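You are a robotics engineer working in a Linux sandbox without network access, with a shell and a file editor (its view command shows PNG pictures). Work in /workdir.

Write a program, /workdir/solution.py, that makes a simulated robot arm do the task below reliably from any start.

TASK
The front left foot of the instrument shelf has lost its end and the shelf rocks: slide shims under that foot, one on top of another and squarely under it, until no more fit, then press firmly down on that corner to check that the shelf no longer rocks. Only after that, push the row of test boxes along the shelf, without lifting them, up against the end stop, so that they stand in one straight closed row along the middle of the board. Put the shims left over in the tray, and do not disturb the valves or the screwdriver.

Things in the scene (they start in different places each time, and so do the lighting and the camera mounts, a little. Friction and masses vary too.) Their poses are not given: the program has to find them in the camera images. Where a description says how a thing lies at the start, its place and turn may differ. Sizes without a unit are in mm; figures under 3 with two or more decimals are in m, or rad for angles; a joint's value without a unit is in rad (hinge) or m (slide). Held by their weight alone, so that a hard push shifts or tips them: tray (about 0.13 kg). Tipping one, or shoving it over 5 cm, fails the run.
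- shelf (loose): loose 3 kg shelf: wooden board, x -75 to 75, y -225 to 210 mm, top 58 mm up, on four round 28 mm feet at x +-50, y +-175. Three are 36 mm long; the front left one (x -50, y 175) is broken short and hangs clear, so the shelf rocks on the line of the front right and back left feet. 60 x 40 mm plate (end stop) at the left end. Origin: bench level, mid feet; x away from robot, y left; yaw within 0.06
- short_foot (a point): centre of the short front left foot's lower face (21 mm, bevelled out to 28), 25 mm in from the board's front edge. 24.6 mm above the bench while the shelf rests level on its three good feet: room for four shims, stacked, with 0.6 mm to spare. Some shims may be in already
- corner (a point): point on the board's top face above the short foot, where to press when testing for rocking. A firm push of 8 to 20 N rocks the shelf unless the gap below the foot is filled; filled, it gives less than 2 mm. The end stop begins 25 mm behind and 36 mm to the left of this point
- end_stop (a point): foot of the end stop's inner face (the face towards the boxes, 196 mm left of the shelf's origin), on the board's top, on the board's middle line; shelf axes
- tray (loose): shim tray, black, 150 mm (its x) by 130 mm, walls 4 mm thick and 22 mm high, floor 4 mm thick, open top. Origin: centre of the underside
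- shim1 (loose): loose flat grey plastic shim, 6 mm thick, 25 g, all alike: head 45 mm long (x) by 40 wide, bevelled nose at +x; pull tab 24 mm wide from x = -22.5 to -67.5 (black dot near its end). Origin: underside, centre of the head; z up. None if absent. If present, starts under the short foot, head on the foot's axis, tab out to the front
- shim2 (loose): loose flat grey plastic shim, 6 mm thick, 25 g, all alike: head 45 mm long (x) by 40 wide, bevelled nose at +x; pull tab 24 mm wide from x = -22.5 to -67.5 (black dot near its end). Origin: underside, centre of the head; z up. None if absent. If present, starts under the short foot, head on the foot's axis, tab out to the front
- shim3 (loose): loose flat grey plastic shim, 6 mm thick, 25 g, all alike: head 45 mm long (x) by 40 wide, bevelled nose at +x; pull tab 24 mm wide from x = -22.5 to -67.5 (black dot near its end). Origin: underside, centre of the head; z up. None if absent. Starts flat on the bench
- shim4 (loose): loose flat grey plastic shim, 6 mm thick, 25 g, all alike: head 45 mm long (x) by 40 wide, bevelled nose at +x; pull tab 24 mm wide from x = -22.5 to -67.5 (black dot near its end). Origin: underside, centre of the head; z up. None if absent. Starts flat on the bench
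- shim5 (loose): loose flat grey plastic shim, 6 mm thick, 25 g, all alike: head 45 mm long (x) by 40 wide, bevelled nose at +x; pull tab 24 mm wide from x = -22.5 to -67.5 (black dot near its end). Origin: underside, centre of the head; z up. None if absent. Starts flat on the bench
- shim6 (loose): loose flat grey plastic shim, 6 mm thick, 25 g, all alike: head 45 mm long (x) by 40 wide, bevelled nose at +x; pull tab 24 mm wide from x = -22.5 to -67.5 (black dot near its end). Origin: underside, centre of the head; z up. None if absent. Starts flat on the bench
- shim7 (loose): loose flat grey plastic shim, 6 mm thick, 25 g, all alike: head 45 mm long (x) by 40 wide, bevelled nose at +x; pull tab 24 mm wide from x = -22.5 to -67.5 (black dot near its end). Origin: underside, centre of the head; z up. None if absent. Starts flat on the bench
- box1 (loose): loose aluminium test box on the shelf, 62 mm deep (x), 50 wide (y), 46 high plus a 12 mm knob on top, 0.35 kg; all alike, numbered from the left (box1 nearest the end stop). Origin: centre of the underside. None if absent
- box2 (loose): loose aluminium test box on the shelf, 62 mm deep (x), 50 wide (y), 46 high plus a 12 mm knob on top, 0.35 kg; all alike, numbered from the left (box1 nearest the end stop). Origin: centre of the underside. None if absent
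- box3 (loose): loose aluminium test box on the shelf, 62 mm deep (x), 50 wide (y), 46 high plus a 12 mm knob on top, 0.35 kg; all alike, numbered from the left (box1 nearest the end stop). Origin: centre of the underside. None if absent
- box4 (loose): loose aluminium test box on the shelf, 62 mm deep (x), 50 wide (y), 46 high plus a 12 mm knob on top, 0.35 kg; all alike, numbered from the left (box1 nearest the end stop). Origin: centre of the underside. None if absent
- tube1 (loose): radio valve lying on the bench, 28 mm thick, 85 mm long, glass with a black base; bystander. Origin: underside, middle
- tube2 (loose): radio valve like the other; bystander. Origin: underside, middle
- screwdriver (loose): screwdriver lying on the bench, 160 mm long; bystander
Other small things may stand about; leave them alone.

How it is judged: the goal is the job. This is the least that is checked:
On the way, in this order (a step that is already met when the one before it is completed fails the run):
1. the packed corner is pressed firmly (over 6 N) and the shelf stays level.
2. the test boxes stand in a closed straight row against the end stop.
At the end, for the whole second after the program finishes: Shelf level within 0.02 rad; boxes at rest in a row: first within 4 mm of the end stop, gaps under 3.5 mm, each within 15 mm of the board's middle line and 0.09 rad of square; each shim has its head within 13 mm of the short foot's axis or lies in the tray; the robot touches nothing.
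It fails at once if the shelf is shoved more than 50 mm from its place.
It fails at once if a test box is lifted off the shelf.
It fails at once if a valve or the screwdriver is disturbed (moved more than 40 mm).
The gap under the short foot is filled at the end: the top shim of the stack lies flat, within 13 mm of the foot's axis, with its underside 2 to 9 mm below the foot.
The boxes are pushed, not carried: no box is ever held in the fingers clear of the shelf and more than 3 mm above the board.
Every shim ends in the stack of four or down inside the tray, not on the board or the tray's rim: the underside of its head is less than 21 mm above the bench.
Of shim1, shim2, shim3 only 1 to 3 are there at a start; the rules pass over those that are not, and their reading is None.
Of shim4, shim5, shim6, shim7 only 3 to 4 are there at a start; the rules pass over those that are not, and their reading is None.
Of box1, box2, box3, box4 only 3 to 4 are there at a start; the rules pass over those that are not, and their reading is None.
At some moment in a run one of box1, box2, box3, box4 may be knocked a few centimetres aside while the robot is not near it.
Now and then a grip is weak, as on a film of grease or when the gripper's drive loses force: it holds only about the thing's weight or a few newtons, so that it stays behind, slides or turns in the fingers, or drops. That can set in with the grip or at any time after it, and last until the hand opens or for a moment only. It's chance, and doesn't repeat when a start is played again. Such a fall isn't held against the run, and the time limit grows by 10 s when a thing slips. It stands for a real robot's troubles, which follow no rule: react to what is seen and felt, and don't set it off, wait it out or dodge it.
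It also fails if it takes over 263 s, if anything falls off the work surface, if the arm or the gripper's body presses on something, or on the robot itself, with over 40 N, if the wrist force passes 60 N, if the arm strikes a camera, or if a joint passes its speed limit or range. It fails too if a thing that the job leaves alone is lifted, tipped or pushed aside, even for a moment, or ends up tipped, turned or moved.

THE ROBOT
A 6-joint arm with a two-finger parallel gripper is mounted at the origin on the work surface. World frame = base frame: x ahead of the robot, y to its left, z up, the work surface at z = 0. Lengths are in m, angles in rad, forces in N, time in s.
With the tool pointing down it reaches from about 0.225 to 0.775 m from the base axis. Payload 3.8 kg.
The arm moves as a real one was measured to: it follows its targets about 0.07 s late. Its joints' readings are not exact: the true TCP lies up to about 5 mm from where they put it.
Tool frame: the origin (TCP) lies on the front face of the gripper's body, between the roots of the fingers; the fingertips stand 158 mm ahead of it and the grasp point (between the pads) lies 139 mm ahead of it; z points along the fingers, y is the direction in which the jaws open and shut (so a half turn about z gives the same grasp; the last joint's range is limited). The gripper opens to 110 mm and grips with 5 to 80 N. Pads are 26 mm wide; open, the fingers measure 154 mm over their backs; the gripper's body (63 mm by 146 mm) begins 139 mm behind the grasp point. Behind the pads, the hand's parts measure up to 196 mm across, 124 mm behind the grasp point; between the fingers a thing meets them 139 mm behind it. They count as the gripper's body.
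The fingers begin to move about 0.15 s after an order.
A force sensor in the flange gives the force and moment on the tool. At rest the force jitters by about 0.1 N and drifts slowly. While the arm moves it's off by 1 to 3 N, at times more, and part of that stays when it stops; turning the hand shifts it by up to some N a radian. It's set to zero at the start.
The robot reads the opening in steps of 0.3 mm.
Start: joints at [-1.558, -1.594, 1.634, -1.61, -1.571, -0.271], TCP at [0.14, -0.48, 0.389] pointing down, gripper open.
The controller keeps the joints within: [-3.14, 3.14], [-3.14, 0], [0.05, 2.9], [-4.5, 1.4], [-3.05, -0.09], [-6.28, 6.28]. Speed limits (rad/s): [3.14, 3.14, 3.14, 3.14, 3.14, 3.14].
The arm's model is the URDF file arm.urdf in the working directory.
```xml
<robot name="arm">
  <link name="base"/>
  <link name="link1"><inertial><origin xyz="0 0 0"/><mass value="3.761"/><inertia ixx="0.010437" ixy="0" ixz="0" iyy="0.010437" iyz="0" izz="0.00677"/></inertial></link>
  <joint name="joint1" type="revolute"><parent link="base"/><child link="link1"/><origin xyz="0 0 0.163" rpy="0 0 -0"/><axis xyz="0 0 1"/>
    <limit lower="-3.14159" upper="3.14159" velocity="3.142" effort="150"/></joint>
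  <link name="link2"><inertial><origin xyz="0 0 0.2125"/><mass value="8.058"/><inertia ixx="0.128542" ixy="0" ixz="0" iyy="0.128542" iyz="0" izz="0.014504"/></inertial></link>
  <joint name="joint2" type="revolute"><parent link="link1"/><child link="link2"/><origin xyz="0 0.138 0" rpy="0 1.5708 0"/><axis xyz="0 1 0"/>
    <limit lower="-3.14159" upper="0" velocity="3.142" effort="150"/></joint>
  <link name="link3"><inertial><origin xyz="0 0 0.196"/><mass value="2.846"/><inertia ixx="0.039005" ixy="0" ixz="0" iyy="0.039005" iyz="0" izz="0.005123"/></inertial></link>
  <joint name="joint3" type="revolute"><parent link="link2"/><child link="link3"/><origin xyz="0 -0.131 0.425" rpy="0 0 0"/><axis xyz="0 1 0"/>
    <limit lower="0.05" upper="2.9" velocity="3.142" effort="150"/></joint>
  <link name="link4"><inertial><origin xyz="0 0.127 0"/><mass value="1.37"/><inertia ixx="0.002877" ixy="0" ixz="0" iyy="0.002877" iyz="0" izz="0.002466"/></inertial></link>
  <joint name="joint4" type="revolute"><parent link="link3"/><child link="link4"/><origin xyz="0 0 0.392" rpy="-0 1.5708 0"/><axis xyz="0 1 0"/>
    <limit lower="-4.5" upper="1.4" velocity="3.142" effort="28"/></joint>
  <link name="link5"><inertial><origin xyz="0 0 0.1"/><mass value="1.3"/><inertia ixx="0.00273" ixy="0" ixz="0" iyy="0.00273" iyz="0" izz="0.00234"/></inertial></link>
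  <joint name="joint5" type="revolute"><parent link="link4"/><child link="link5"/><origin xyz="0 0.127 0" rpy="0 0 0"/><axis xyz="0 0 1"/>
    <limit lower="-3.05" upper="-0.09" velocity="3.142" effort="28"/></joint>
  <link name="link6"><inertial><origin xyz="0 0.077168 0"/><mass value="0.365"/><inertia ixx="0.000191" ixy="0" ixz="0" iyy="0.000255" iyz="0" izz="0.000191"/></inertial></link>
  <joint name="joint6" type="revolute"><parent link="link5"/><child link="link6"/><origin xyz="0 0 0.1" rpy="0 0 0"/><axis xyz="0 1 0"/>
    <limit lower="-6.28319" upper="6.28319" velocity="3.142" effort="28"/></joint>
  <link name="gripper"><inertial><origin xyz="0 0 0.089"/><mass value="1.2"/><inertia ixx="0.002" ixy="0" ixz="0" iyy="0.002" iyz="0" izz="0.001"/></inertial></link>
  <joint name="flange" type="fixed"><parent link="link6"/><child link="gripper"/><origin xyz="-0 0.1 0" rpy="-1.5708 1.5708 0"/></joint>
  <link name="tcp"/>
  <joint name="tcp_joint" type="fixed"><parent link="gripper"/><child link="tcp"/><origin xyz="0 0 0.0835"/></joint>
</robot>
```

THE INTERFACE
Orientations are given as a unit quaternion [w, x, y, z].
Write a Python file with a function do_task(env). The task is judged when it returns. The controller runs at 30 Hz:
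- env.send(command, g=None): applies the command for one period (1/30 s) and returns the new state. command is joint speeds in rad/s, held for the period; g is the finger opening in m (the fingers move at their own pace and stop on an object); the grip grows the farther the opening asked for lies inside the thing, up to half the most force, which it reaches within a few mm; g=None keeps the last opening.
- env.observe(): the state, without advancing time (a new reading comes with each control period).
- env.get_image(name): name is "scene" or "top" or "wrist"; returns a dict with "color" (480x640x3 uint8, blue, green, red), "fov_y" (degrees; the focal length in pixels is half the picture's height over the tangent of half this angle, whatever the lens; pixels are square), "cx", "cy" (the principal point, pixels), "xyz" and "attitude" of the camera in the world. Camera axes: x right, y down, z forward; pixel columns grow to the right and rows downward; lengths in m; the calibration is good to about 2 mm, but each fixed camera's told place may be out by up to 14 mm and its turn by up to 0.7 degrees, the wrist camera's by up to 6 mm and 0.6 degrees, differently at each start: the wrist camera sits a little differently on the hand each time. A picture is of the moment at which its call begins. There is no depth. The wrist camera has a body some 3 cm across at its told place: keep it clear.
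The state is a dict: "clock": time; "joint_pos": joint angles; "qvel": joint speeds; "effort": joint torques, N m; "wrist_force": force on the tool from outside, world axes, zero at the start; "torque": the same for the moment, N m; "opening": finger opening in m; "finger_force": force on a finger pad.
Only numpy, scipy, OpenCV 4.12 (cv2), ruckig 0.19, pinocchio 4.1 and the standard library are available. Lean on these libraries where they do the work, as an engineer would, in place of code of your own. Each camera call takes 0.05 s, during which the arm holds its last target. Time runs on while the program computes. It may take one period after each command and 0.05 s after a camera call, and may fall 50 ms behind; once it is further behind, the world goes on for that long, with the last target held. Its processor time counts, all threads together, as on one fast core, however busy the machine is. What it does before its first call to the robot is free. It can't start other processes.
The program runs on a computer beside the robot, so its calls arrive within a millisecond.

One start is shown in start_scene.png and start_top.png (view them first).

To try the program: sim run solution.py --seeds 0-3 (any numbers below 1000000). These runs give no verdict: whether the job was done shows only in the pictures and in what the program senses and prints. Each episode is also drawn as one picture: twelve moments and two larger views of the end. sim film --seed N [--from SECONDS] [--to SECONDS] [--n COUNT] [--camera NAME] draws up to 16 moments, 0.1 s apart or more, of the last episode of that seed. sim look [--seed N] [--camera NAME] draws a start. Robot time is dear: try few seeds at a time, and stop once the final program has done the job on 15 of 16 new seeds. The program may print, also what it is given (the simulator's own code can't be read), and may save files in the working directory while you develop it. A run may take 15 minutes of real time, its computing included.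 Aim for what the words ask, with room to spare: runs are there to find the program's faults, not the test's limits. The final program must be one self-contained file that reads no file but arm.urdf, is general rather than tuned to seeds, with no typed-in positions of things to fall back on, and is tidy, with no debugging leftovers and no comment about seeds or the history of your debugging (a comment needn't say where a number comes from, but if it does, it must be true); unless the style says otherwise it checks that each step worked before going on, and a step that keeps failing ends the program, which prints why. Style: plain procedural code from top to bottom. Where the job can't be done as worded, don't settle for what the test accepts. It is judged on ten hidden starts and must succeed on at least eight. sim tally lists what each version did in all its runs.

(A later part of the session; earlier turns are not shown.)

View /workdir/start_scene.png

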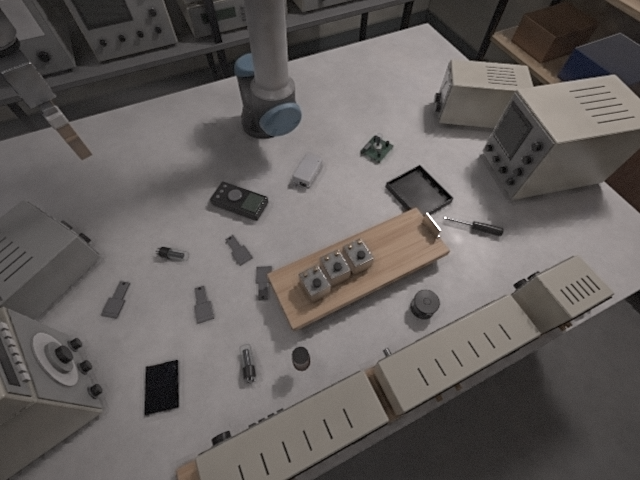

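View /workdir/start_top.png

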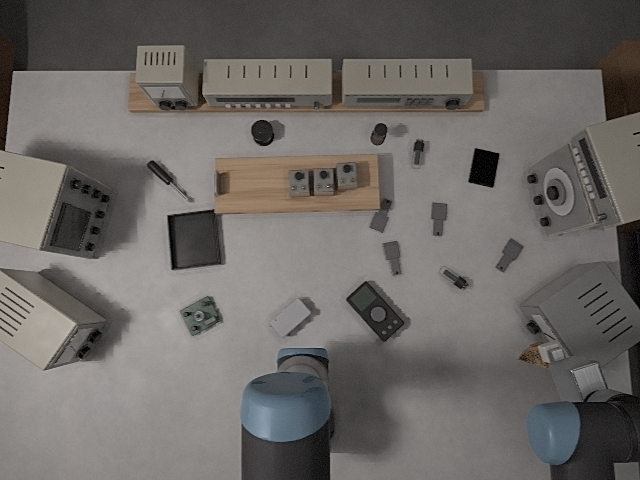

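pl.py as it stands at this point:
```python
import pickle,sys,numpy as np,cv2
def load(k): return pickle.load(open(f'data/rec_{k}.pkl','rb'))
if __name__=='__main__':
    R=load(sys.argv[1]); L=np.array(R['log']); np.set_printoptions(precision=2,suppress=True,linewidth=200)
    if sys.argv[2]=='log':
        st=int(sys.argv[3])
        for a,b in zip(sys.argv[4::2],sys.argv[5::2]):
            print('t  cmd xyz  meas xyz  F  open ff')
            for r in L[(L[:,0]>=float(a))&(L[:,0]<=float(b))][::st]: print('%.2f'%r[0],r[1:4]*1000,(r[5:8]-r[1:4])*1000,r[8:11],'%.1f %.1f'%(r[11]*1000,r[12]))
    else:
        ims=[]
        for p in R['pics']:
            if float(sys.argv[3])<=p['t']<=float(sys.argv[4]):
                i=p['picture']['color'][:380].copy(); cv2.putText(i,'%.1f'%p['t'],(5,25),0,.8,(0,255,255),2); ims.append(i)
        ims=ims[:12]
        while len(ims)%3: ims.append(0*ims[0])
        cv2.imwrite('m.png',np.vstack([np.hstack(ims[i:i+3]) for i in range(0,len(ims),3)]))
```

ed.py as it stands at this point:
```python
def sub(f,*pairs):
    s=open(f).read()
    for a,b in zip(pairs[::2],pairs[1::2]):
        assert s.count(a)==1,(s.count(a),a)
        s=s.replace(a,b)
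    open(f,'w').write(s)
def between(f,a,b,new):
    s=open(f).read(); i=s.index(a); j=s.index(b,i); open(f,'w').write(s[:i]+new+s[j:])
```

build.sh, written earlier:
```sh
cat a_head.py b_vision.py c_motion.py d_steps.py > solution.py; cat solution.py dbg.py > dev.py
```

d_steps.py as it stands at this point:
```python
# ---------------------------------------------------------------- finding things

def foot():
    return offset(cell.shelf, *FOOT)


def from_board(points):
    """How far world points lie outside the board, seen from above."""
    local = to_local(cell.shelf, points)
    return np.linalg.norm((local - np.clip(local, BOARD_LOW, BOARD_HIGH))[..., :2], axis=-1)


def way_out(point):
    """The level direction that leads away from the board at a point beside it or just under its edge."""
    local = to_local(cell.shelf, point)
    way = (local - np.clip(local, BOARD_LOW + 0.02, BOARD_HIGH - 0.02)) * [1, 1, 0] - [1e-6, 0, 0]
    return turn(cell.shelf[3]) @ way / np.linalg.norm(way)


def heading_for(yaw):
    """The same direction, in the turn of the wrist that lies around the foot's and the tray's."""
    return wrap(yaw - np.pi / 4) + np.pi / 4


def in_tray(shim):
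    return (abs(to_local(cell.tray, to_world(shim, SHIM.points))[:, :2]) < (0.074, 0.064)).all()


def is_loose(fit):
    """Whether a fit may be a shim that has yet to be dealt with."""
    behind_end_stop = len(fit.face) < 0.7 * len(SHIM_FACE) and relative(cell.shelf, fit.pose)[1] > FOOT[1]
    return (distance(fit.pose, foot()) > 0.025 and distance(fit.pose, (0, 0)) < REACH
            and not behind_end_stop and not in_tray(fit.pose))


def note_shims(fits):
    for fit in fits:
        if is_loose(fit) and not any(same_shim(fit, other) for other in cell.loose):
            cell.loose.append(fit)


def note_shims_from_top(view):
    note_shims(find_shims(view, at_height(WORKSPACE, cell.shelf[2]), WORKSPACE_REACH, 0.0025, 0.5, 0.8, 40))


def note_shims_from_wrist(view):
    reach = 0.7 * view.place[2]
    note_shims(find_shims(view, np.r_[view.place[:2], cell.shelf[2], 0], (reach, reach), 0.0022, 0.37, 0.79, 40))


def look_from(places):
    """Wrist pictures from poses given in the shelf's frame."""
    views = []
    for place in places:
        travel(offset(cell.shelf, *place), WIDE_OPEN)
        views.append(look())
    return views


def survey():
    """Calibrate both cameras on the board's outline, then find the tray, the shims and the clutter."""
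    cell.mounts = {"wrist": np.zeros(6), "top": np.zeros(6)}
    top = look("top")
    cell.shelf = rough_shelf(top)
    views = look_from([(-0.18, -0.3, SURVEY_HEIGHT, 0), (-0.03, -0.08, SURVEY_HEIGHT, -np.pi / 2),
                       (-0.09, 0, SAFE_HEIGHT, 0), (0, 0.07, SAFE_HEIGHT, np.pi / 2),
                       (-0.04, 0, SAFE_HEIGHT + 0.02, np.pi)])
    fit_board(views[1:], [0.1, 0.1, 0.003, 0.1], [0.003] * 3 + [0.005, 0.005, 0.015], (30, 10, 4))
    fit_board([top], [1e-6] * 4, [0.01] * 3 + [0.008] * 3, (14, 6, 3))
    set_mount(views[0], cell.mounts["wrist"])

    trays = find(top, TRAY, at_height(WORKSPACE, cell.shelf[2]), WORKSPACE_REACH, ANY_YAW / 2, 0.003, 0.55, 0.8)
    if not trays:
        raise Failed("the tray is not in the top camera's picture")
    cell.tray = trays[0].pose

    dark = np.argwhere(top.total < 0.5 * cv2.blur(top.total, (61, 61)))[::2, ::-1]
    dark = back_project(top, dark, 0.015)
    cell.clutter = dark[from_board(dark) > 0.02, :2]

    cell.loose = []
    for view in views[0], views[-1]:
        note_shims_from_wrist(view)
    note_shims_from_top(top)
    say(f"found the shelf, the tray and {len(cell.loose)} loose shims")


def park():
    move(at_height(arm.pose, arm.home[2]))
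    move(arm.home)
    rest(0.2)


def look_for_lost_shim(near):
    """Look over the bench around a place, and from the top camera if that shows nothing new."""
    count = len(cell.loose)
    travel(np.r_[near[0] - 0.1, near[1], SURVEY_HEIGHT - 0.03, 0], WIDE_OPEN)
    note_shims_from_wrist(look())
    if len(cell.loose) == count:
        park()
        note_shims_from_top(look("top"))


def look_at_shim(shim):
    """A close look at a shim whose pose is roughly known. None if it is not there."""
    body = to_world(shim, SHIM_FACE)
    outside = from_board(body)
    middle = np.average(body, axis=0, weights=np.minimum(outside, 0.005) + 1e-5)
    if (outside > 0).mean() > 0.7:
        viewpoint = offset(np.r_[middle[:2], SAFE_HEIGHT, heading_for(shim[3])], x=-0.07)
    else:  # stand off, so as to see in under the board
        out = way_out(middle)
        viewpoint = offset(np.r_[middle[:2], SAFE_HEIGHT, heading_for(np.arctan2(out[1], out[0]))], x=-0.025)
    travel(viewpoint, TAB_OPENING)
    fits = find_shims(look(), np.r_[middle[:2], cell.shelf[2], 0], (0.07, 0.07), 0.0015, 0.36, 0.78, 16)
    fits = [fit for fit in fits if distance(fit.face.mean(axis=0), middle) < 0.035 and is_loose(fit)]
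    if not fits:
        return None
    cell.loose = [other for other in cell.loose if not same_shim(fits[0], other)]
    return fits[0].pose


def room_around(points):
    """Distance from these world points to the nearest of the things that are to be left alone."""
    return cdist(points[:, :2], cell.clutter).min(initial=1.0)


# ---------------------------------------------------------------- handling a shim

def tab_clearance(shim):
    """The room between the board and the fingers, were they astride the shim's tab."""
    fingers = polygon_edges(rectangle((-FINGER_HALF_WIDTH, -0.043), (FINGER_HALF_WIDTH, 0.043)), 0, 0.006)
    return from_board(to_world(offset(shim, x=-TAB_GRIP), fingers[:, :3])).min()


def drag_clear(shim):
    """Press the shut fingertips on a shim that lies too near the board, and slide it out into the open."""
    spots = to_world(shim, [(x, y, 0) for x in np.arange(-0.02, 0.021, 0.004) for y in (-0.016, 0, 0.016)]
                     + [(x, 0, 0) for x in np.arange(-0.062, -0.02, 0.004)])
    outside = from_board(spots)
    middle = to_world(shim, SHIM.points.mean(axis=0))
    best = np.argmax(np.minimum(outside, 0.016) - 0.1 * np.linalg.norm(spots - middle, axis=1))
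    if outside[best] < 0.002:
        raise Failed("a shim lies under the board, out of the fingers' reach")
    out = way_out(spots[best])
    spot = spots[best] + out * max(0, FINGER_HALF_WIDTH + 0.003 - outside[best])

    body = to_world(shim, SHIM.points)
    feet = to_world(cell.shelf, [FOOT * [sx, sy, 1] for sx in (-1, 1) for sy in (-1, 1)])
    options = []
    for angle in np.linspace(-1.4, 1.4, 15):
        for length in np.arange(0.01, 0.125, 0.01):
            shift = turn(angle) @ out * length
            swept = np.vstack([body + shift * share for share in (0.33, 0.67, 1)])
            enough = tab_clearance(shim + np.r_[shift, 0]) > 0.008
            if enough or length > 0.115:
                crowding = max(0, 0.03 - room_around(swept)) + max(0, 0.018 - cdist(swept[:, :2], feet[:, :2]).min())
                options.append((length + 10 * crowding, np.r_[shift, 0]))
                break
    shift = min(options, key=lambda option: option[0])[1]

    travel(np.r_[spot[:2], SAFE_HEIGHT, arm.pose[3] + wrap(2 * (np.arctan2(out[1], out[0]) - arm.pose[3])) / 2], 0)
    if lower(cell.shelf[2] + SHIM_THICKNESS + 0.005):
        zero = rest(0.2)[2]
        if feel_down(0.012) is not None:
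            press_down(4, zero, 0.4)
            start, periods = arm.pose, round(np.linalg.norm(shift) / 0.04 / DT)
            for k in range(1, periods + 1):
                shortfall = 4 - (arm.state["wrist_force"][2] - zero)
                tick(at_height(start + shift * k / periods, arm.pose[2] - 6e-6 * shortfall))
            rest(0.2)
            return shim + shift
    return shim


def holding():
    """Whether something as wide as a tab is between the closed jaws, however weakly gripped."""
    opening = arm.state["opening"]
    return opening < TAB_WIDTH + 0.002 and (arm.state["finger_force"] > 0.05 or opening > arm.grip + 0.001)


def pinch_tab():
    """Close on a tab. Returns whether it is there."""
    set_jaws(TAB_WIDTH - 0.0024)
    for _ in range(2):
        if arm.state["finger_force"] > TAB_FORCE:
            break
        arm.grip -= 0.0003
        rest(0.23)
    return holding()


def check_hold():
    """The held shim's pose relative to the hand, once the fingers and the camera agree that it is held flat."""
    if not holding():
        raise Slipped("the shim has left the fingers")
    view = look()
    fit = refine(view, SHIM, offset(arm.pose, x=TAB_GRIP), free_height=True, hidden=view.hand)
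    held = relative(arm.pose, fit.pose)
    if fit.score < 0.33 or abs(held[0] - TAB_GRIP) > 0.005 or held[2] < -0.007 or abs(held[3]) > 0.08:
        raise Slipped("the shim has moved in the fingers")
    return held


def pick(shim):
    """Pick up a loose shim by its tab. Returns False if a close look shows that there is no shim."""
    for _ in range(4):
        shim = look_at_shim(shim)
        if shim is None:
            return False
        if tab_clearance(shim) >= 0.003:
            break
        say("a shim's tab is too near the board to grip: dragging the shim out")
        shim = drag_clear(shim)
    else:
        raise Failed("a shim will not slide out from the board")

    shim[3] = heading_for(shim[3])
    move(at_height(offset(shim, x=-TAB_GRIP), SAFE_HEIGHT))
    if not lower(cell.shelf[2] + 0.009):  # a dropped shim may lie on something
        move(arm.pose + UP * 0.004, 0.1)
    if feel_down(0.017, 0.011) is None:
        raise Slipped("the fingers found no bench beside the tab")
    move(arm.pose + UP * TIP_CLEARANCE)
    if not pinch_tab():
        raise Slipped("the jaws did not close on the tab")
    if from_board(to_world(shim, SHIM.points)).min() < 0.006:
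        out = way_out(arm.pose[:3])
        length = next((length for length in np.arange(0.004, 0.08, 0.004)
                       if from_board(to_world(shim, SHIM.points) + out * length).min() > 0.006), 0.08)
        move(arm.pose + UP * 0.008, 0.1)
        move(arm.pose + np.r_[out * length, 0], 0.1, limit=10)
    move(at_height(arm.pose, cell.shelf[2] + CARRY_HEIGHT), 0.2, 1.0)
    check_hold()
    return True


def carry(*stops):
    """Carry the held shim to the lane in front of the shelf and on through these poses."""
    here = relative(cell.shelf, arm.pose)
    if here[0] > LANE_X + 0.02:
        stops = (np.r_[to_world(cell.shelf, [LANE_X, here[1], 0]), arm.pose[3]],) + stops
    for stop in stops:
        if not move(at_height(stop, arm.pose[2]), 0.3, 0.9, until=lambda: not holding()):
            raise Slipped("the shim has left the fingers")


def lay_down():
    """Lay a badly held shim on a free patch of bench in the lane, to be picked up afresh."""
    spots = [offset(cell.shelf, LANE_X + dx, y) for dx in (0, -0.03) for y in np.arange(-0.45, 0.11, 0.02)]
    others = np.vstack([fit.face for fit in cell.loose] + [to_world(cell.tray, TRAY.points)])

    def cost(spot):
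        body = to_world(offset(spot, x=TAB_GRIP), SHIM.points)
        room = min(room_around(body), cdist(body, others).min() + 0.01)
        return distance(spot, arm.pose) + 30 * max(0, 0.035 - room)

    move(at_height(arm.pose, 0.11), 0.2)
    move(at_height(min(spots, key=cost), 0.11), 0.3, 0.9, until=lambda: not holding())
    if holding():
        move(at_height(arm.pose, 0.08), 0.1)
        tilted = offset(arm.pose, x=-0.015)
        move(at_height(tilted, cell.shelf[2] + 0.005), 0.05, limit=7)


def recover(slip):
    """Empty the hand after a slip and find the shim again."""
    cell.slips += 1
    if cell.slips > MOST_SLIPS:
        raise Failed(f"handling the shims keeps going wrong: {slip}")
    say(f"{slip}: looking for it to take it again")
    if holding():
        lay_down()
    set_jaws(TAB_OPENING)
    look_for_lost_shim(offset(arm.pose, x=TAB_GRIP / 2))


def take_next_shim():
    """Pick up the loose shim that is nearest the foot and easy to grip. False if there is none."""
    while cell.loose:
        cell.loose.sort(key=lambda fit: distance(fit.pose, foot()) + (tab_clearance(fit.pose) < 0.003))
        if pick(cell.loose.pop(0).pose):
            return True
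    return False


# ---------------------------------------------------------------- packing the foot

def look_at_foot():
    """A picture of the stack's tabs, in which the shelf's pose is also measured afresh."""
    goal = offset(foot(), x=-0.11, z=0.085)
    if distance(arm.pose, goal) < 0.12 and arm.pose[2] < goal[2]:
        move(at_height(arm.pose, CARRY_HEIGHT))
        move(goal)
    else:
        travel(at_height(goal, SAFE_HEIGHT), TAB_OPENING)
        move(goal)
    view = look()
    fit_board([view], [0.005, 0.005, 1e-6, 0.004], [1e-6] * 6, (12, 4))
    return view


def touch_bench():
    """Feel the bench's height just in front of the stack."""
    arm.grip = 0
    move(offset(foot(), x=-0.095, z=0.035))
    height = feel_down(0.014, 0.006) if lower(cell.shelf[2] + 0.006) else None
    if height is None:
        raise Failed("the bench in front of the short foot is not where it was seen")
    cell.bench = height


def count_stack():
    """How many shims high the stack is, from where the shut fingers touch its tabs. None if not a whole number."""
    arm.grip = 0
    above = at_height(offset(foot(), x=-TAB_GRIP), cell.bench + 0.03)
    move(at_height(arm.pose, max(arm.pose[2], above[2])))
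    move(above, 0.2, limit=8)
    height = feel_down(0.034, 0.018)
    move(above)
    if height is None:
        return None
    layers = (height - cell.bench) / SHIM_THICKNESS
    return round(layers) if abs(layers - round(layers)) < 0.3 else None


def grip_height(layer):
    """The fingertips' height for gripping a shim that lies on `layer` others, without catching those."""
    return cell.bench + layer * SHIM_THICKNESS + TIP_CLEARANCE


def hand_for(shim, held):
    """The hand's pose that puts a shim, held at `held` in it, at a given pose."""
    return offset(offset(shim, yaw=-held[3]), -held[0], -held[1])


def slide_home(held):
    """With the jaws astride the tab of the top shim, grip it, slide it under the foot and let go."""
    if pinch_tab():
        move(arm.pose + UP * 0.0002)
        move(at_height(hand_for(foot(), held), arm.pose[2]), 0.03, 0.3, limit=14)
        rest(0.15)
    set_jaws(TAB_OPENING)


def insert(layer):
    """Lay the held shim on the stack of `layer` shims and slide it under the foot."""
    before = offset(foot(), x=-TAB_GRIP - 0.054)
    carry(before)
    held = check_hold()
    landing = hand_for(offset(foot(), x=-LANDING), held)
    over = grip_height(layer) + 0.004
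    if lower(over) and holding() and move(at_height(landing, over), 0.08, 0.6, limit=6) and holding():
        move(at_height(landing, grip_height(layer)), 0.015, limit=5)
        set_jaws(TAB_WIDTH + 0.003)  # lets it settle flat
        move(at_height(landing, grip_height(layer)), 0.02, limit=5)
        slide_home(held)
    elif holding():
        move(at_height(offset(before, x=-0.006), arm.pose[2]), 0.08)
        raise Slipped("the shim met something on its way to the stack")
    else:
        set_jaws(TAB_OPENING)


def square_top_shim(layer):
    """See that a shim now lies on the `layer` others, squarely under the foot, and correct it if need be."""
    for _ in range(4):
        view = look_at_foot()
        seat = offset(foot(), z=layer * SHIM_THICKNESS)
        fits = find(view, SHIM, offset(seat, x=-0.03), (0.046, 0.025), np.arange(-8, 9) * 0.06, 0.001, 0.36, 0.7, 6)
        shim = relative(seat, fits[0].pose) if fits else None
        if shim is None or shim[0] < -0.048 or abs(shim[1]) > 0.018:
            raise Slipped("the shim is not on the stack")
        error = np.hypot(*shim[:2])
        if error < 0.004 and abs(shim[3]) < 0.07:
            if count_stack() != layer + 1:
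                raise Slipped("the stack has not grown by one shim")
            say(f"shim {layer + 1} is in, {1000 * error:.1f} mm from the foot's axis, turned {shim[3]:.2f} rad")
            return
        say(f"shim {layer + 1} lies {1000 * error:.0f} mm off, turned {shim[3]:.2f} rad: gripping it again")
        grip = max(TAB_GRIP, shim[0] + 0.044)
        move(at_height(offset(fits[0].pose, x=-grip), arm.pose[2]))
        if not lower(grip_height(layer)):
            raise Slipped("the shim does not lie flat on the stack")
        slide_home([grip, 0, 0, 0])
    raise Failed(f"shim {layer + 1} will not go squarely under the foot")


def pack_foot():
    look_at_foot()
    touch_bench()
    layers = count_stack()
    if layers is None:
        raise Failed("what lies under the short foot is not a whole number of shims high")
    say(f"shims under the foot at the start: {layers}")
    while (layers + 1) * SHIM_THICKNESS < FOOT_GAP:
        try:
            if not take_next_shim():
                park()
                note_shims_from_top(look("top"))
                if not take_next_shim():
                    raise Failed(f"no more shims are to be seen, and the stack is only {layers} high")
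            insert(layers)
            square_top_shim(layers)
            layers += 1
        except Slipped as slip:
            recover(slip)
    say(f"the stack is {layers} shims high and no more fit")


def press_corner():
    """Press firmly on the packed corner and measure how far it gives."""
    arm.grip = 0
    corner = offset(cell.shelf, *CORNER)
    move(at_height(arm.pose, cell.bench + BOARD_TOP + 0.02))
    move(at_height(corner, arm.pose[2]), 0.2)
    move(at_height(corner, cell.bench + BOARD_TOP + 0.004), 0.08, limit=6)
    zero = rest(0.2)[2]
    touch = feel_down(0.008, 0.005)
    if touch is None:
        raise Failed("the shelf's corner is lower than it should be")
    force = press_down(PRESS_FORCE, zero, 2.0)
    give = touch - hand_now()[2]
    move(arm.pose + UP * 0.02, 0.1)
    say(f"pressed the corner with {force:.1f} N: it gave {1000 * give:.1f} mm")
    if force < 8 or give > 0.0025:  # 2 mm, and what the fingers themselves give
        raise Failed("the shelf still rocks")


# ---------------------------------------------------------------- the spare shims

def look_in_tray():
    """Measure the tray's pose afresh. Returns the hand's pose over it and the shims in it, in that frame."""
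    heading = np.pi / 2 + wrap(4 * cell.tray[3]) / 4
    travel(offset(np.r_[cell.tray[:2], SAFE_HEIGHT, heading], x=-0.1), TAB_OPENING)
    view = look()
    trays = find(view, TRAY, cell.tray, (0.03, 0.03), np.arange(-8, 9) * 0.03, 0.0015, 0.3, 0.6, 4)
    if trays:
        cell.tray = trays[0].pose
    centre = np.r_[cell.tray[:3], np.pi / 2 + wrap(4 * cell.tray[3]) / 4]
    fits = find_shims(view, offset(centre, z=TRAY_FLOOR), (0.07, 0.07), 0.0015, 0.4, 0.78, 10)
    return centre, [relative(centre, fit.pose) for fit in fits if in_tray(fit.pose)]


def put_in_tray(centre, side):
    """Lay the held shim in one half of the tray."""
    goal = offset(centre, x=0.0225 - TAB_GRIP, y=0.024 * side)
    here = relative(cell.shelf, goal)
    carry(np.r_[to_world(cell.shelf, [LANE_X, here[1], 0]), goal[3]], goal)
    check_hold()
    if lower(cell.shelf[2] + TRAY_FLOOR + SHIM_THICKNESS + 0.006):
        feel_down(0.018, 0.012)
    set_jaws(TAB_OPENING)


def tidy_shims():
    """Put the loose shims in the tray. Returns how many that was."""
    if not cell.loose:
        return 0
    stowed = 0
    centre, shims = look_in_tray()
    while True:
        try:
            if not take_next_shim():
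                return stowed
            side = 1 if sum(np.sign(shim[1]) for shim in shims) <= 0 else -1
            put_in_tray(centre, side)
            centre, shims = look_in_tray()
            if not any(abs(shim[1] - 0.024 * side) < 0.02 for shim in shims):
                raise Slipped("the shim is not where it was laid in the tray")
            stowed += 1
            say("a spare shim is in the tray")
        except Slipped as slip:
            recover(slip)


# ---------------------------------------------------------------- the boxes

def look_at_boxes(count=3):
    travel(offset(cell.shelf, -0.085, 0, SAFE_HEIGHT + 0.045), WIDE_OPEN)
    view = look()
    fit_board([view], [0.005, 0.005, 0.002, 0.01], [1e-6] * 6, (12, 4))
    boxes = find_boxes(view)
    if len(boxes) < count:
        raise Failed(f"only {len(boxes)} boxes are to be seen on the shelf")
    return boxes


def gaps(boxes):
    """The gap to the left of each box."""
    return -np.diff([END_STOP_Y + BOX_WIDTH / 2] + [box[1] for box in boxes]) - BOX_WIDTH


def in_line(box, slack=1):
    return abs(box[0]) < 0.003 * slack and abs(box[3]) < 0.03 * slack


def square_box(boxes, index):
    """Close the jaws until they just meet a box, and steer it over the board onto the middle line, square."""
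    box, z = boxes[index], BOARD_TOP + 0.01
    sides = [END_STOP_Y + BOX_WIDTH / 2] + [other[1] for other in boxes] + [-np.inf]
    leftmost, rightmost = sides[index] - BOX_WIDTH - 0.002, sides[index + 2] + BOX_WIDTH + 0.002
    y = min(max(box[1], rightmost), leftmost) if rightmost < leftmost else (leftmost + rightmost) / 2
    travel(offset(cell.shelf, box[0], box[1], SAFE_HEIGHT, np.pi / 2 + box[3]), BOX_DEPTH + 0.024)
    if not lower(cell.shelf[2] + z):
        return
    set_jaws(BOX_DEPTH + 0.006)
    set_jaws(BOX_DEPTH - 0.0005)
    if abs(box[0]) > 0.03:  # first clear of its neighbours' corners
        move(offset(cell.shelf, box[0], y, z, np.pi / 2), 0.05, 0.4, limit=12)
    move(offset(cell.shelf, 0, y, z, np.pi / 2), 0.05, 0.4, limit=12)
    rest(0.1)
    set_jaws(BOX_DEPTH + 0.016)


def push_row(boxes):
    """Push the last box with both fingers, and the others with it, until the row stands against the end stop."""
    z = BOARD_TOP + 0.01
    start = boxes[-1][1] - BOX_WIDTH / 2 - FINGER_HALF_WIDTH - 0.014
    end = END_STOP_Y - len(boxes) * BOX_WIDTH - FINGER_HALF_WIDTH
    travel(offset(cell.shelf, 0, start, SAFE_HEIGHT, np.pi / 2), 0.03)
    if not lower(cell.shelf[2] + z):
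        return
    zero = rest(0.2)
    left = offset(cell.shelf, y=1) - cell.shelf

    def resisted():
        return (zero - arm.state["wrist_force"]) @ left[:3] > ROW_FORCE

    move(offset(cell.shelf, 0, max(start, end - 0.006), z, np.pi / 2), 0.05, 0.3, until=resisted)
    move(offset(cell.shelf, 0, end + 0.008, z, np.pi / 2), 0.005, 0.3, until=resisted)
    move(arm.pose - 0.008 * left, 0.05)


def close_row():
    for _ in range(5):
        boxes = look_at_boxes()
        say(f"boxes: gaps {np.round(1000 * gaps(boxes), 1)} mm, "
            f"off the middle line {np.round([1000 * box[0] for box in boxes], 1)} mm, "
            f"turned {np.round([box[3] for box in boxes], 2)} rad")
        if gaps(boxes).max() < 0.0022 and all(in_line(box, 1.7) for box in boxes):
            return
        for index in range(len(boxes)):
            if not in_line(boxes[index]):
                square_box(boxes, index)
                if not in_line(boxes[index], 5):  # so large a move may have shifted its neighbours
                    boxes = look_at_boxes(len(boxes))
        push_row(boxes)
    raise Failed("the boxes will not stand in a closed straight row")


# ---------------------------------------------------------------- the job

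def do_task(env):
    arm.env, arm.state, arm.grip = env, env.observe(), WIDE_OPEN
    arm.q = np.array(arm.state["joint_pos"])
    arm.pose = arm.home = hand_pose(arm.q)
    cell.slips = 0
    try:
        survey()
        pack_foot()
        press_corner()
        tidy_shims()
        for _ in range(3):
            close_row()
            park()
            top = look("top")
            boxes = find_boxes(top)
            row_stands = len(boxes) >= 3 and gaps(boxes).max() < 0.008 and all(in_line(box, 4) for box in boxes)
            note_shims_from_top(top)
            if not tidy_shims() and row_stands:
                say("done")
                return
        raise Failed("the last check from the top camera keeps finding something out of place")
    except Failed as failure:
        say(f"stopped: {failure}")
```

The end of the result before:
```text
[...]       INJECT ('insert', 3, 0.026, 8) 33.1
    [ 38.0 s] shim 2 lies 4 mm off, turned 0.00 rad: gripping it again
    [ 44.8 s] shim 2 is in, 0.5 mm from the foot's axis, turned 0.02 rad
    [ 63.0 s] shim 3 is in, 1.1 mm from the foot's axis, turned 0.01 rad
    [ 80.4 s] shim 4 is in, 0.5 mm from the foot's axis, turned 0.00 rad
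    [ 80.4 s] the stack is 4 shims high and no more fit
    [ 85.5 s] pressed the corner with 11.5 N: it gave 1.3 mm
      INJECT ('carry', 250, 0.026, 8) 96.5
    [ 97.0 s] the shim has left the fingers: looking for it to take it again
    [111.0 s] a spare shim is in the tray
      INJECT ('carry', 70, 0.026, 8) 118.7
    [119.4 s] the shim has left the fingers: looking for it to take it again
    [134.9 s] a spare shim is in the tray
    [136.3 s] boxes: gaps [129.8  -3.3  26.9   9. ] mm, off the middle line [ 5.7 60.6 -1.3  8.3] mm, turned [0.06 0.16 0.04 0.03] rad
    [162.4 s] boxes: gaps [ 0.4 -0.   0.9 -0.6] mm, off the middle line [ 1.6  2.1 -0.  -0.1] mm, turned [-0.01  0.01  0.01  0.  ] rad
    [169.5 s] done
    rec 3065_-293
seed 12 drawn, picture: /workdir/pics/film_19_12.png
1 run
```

```bash
cd /workdir; python3 pl.py 3065_-293 pics 96 170; cp m.png m1.png
python3 - <<'EOF'
from ed import *
sub('d_steps.py','if fit.score < 0.33 or abs(held[0] - TAB_GRIP) > 0.005 or held[2] < -0.007 or abs(held[3]) > 0.08:','if fit.score < 0.42 or abs(held[0] - TAB_GRIP) > 0.004 or not -0.005 < held[2] < 0.009 or abs(held[3]) > 0.06:')
EOF
sh build.sh
(cat dev.py inj.py; echo "PLAN=[('carry',5,.0238,6),('carry',25,.0237,25),('carry',30,.0239,5),('lower',3,.0238,8),('carry',60,.0238,12),('carry',150,.0238,12)]") > inj1.py; sim run inj1.py --seeds 16
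```

View /workdir/m1.png

```text
seed 16: ran (163.69 s, 3.48 s of it while the program computed)
  peaks (forces smoothed over 0.04 s; joint_speed as a share of its limit): {'wrist_N': 12.81, 'joint_speed': 0.76}
  printed:
    [  6.5 s] found the shelf, the tray and 5 loose shims
    [ 16.4 s] shims under the foot at the start: 0
      INJECT ('carry', 5, 0.0238, 6) 23.1
      INJECT ('carry', 25, 0.0237, 25) 23.9
    [ 33.1 s] shim 1 is in, 0.6 mm from the foot's axis, turned -0.00 rad
      INJECT ('carry', 30, 0.0239, 5) 41.5
      INJECT ('lower', 3, 0.0238, 8) 44.5
    [ 52.6 s] shim 2 is in, 1.0 mm from the foot's axis, turned 0.01 rad
      INJECT ('carry', 60, 0.0238, 12) 61.4
    [ 62.2 s] the shim has moved in the fingers: looking for it to take it again
    [ 81.8 s] shim 3 is in, 0.6 mm from the foot's axis, turned 0.00 rad
    [ 99.5 s] shim 4 is in, 1.5 mm from the foot's axis, turned 0.01 rad
    [ 99.5 s] the stack is 4 shims high and no more fit
    [104.6 s] pressed the corner with 11.9 N: it gave 1.3 mm
      INJECT ('carry', 150, 0.0238, 12) 113.5
    [117.0 s] the shim has moved in the fingers: looking for it to take it again
    [135.2 s] a spare shim is in the tray
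    [136.6 s] boxes: gaps [124.6  11.1  81.8] mm, off the middle line [3.9 7.4 3.7] mm, turned [ 0.05  0.03 -0.02] rad
    [159.6 s] boxes: gaps [0.3 0.4 0.3] mm, off the middle line [0.1 0.5 0.9] mm, turned [0.04 0.01 0.  ] rad
    [161.8 s] done
    rec 2961_-597
seed 16 drawn, picture: /workdir/pics/film_21_16.png
1 run
```

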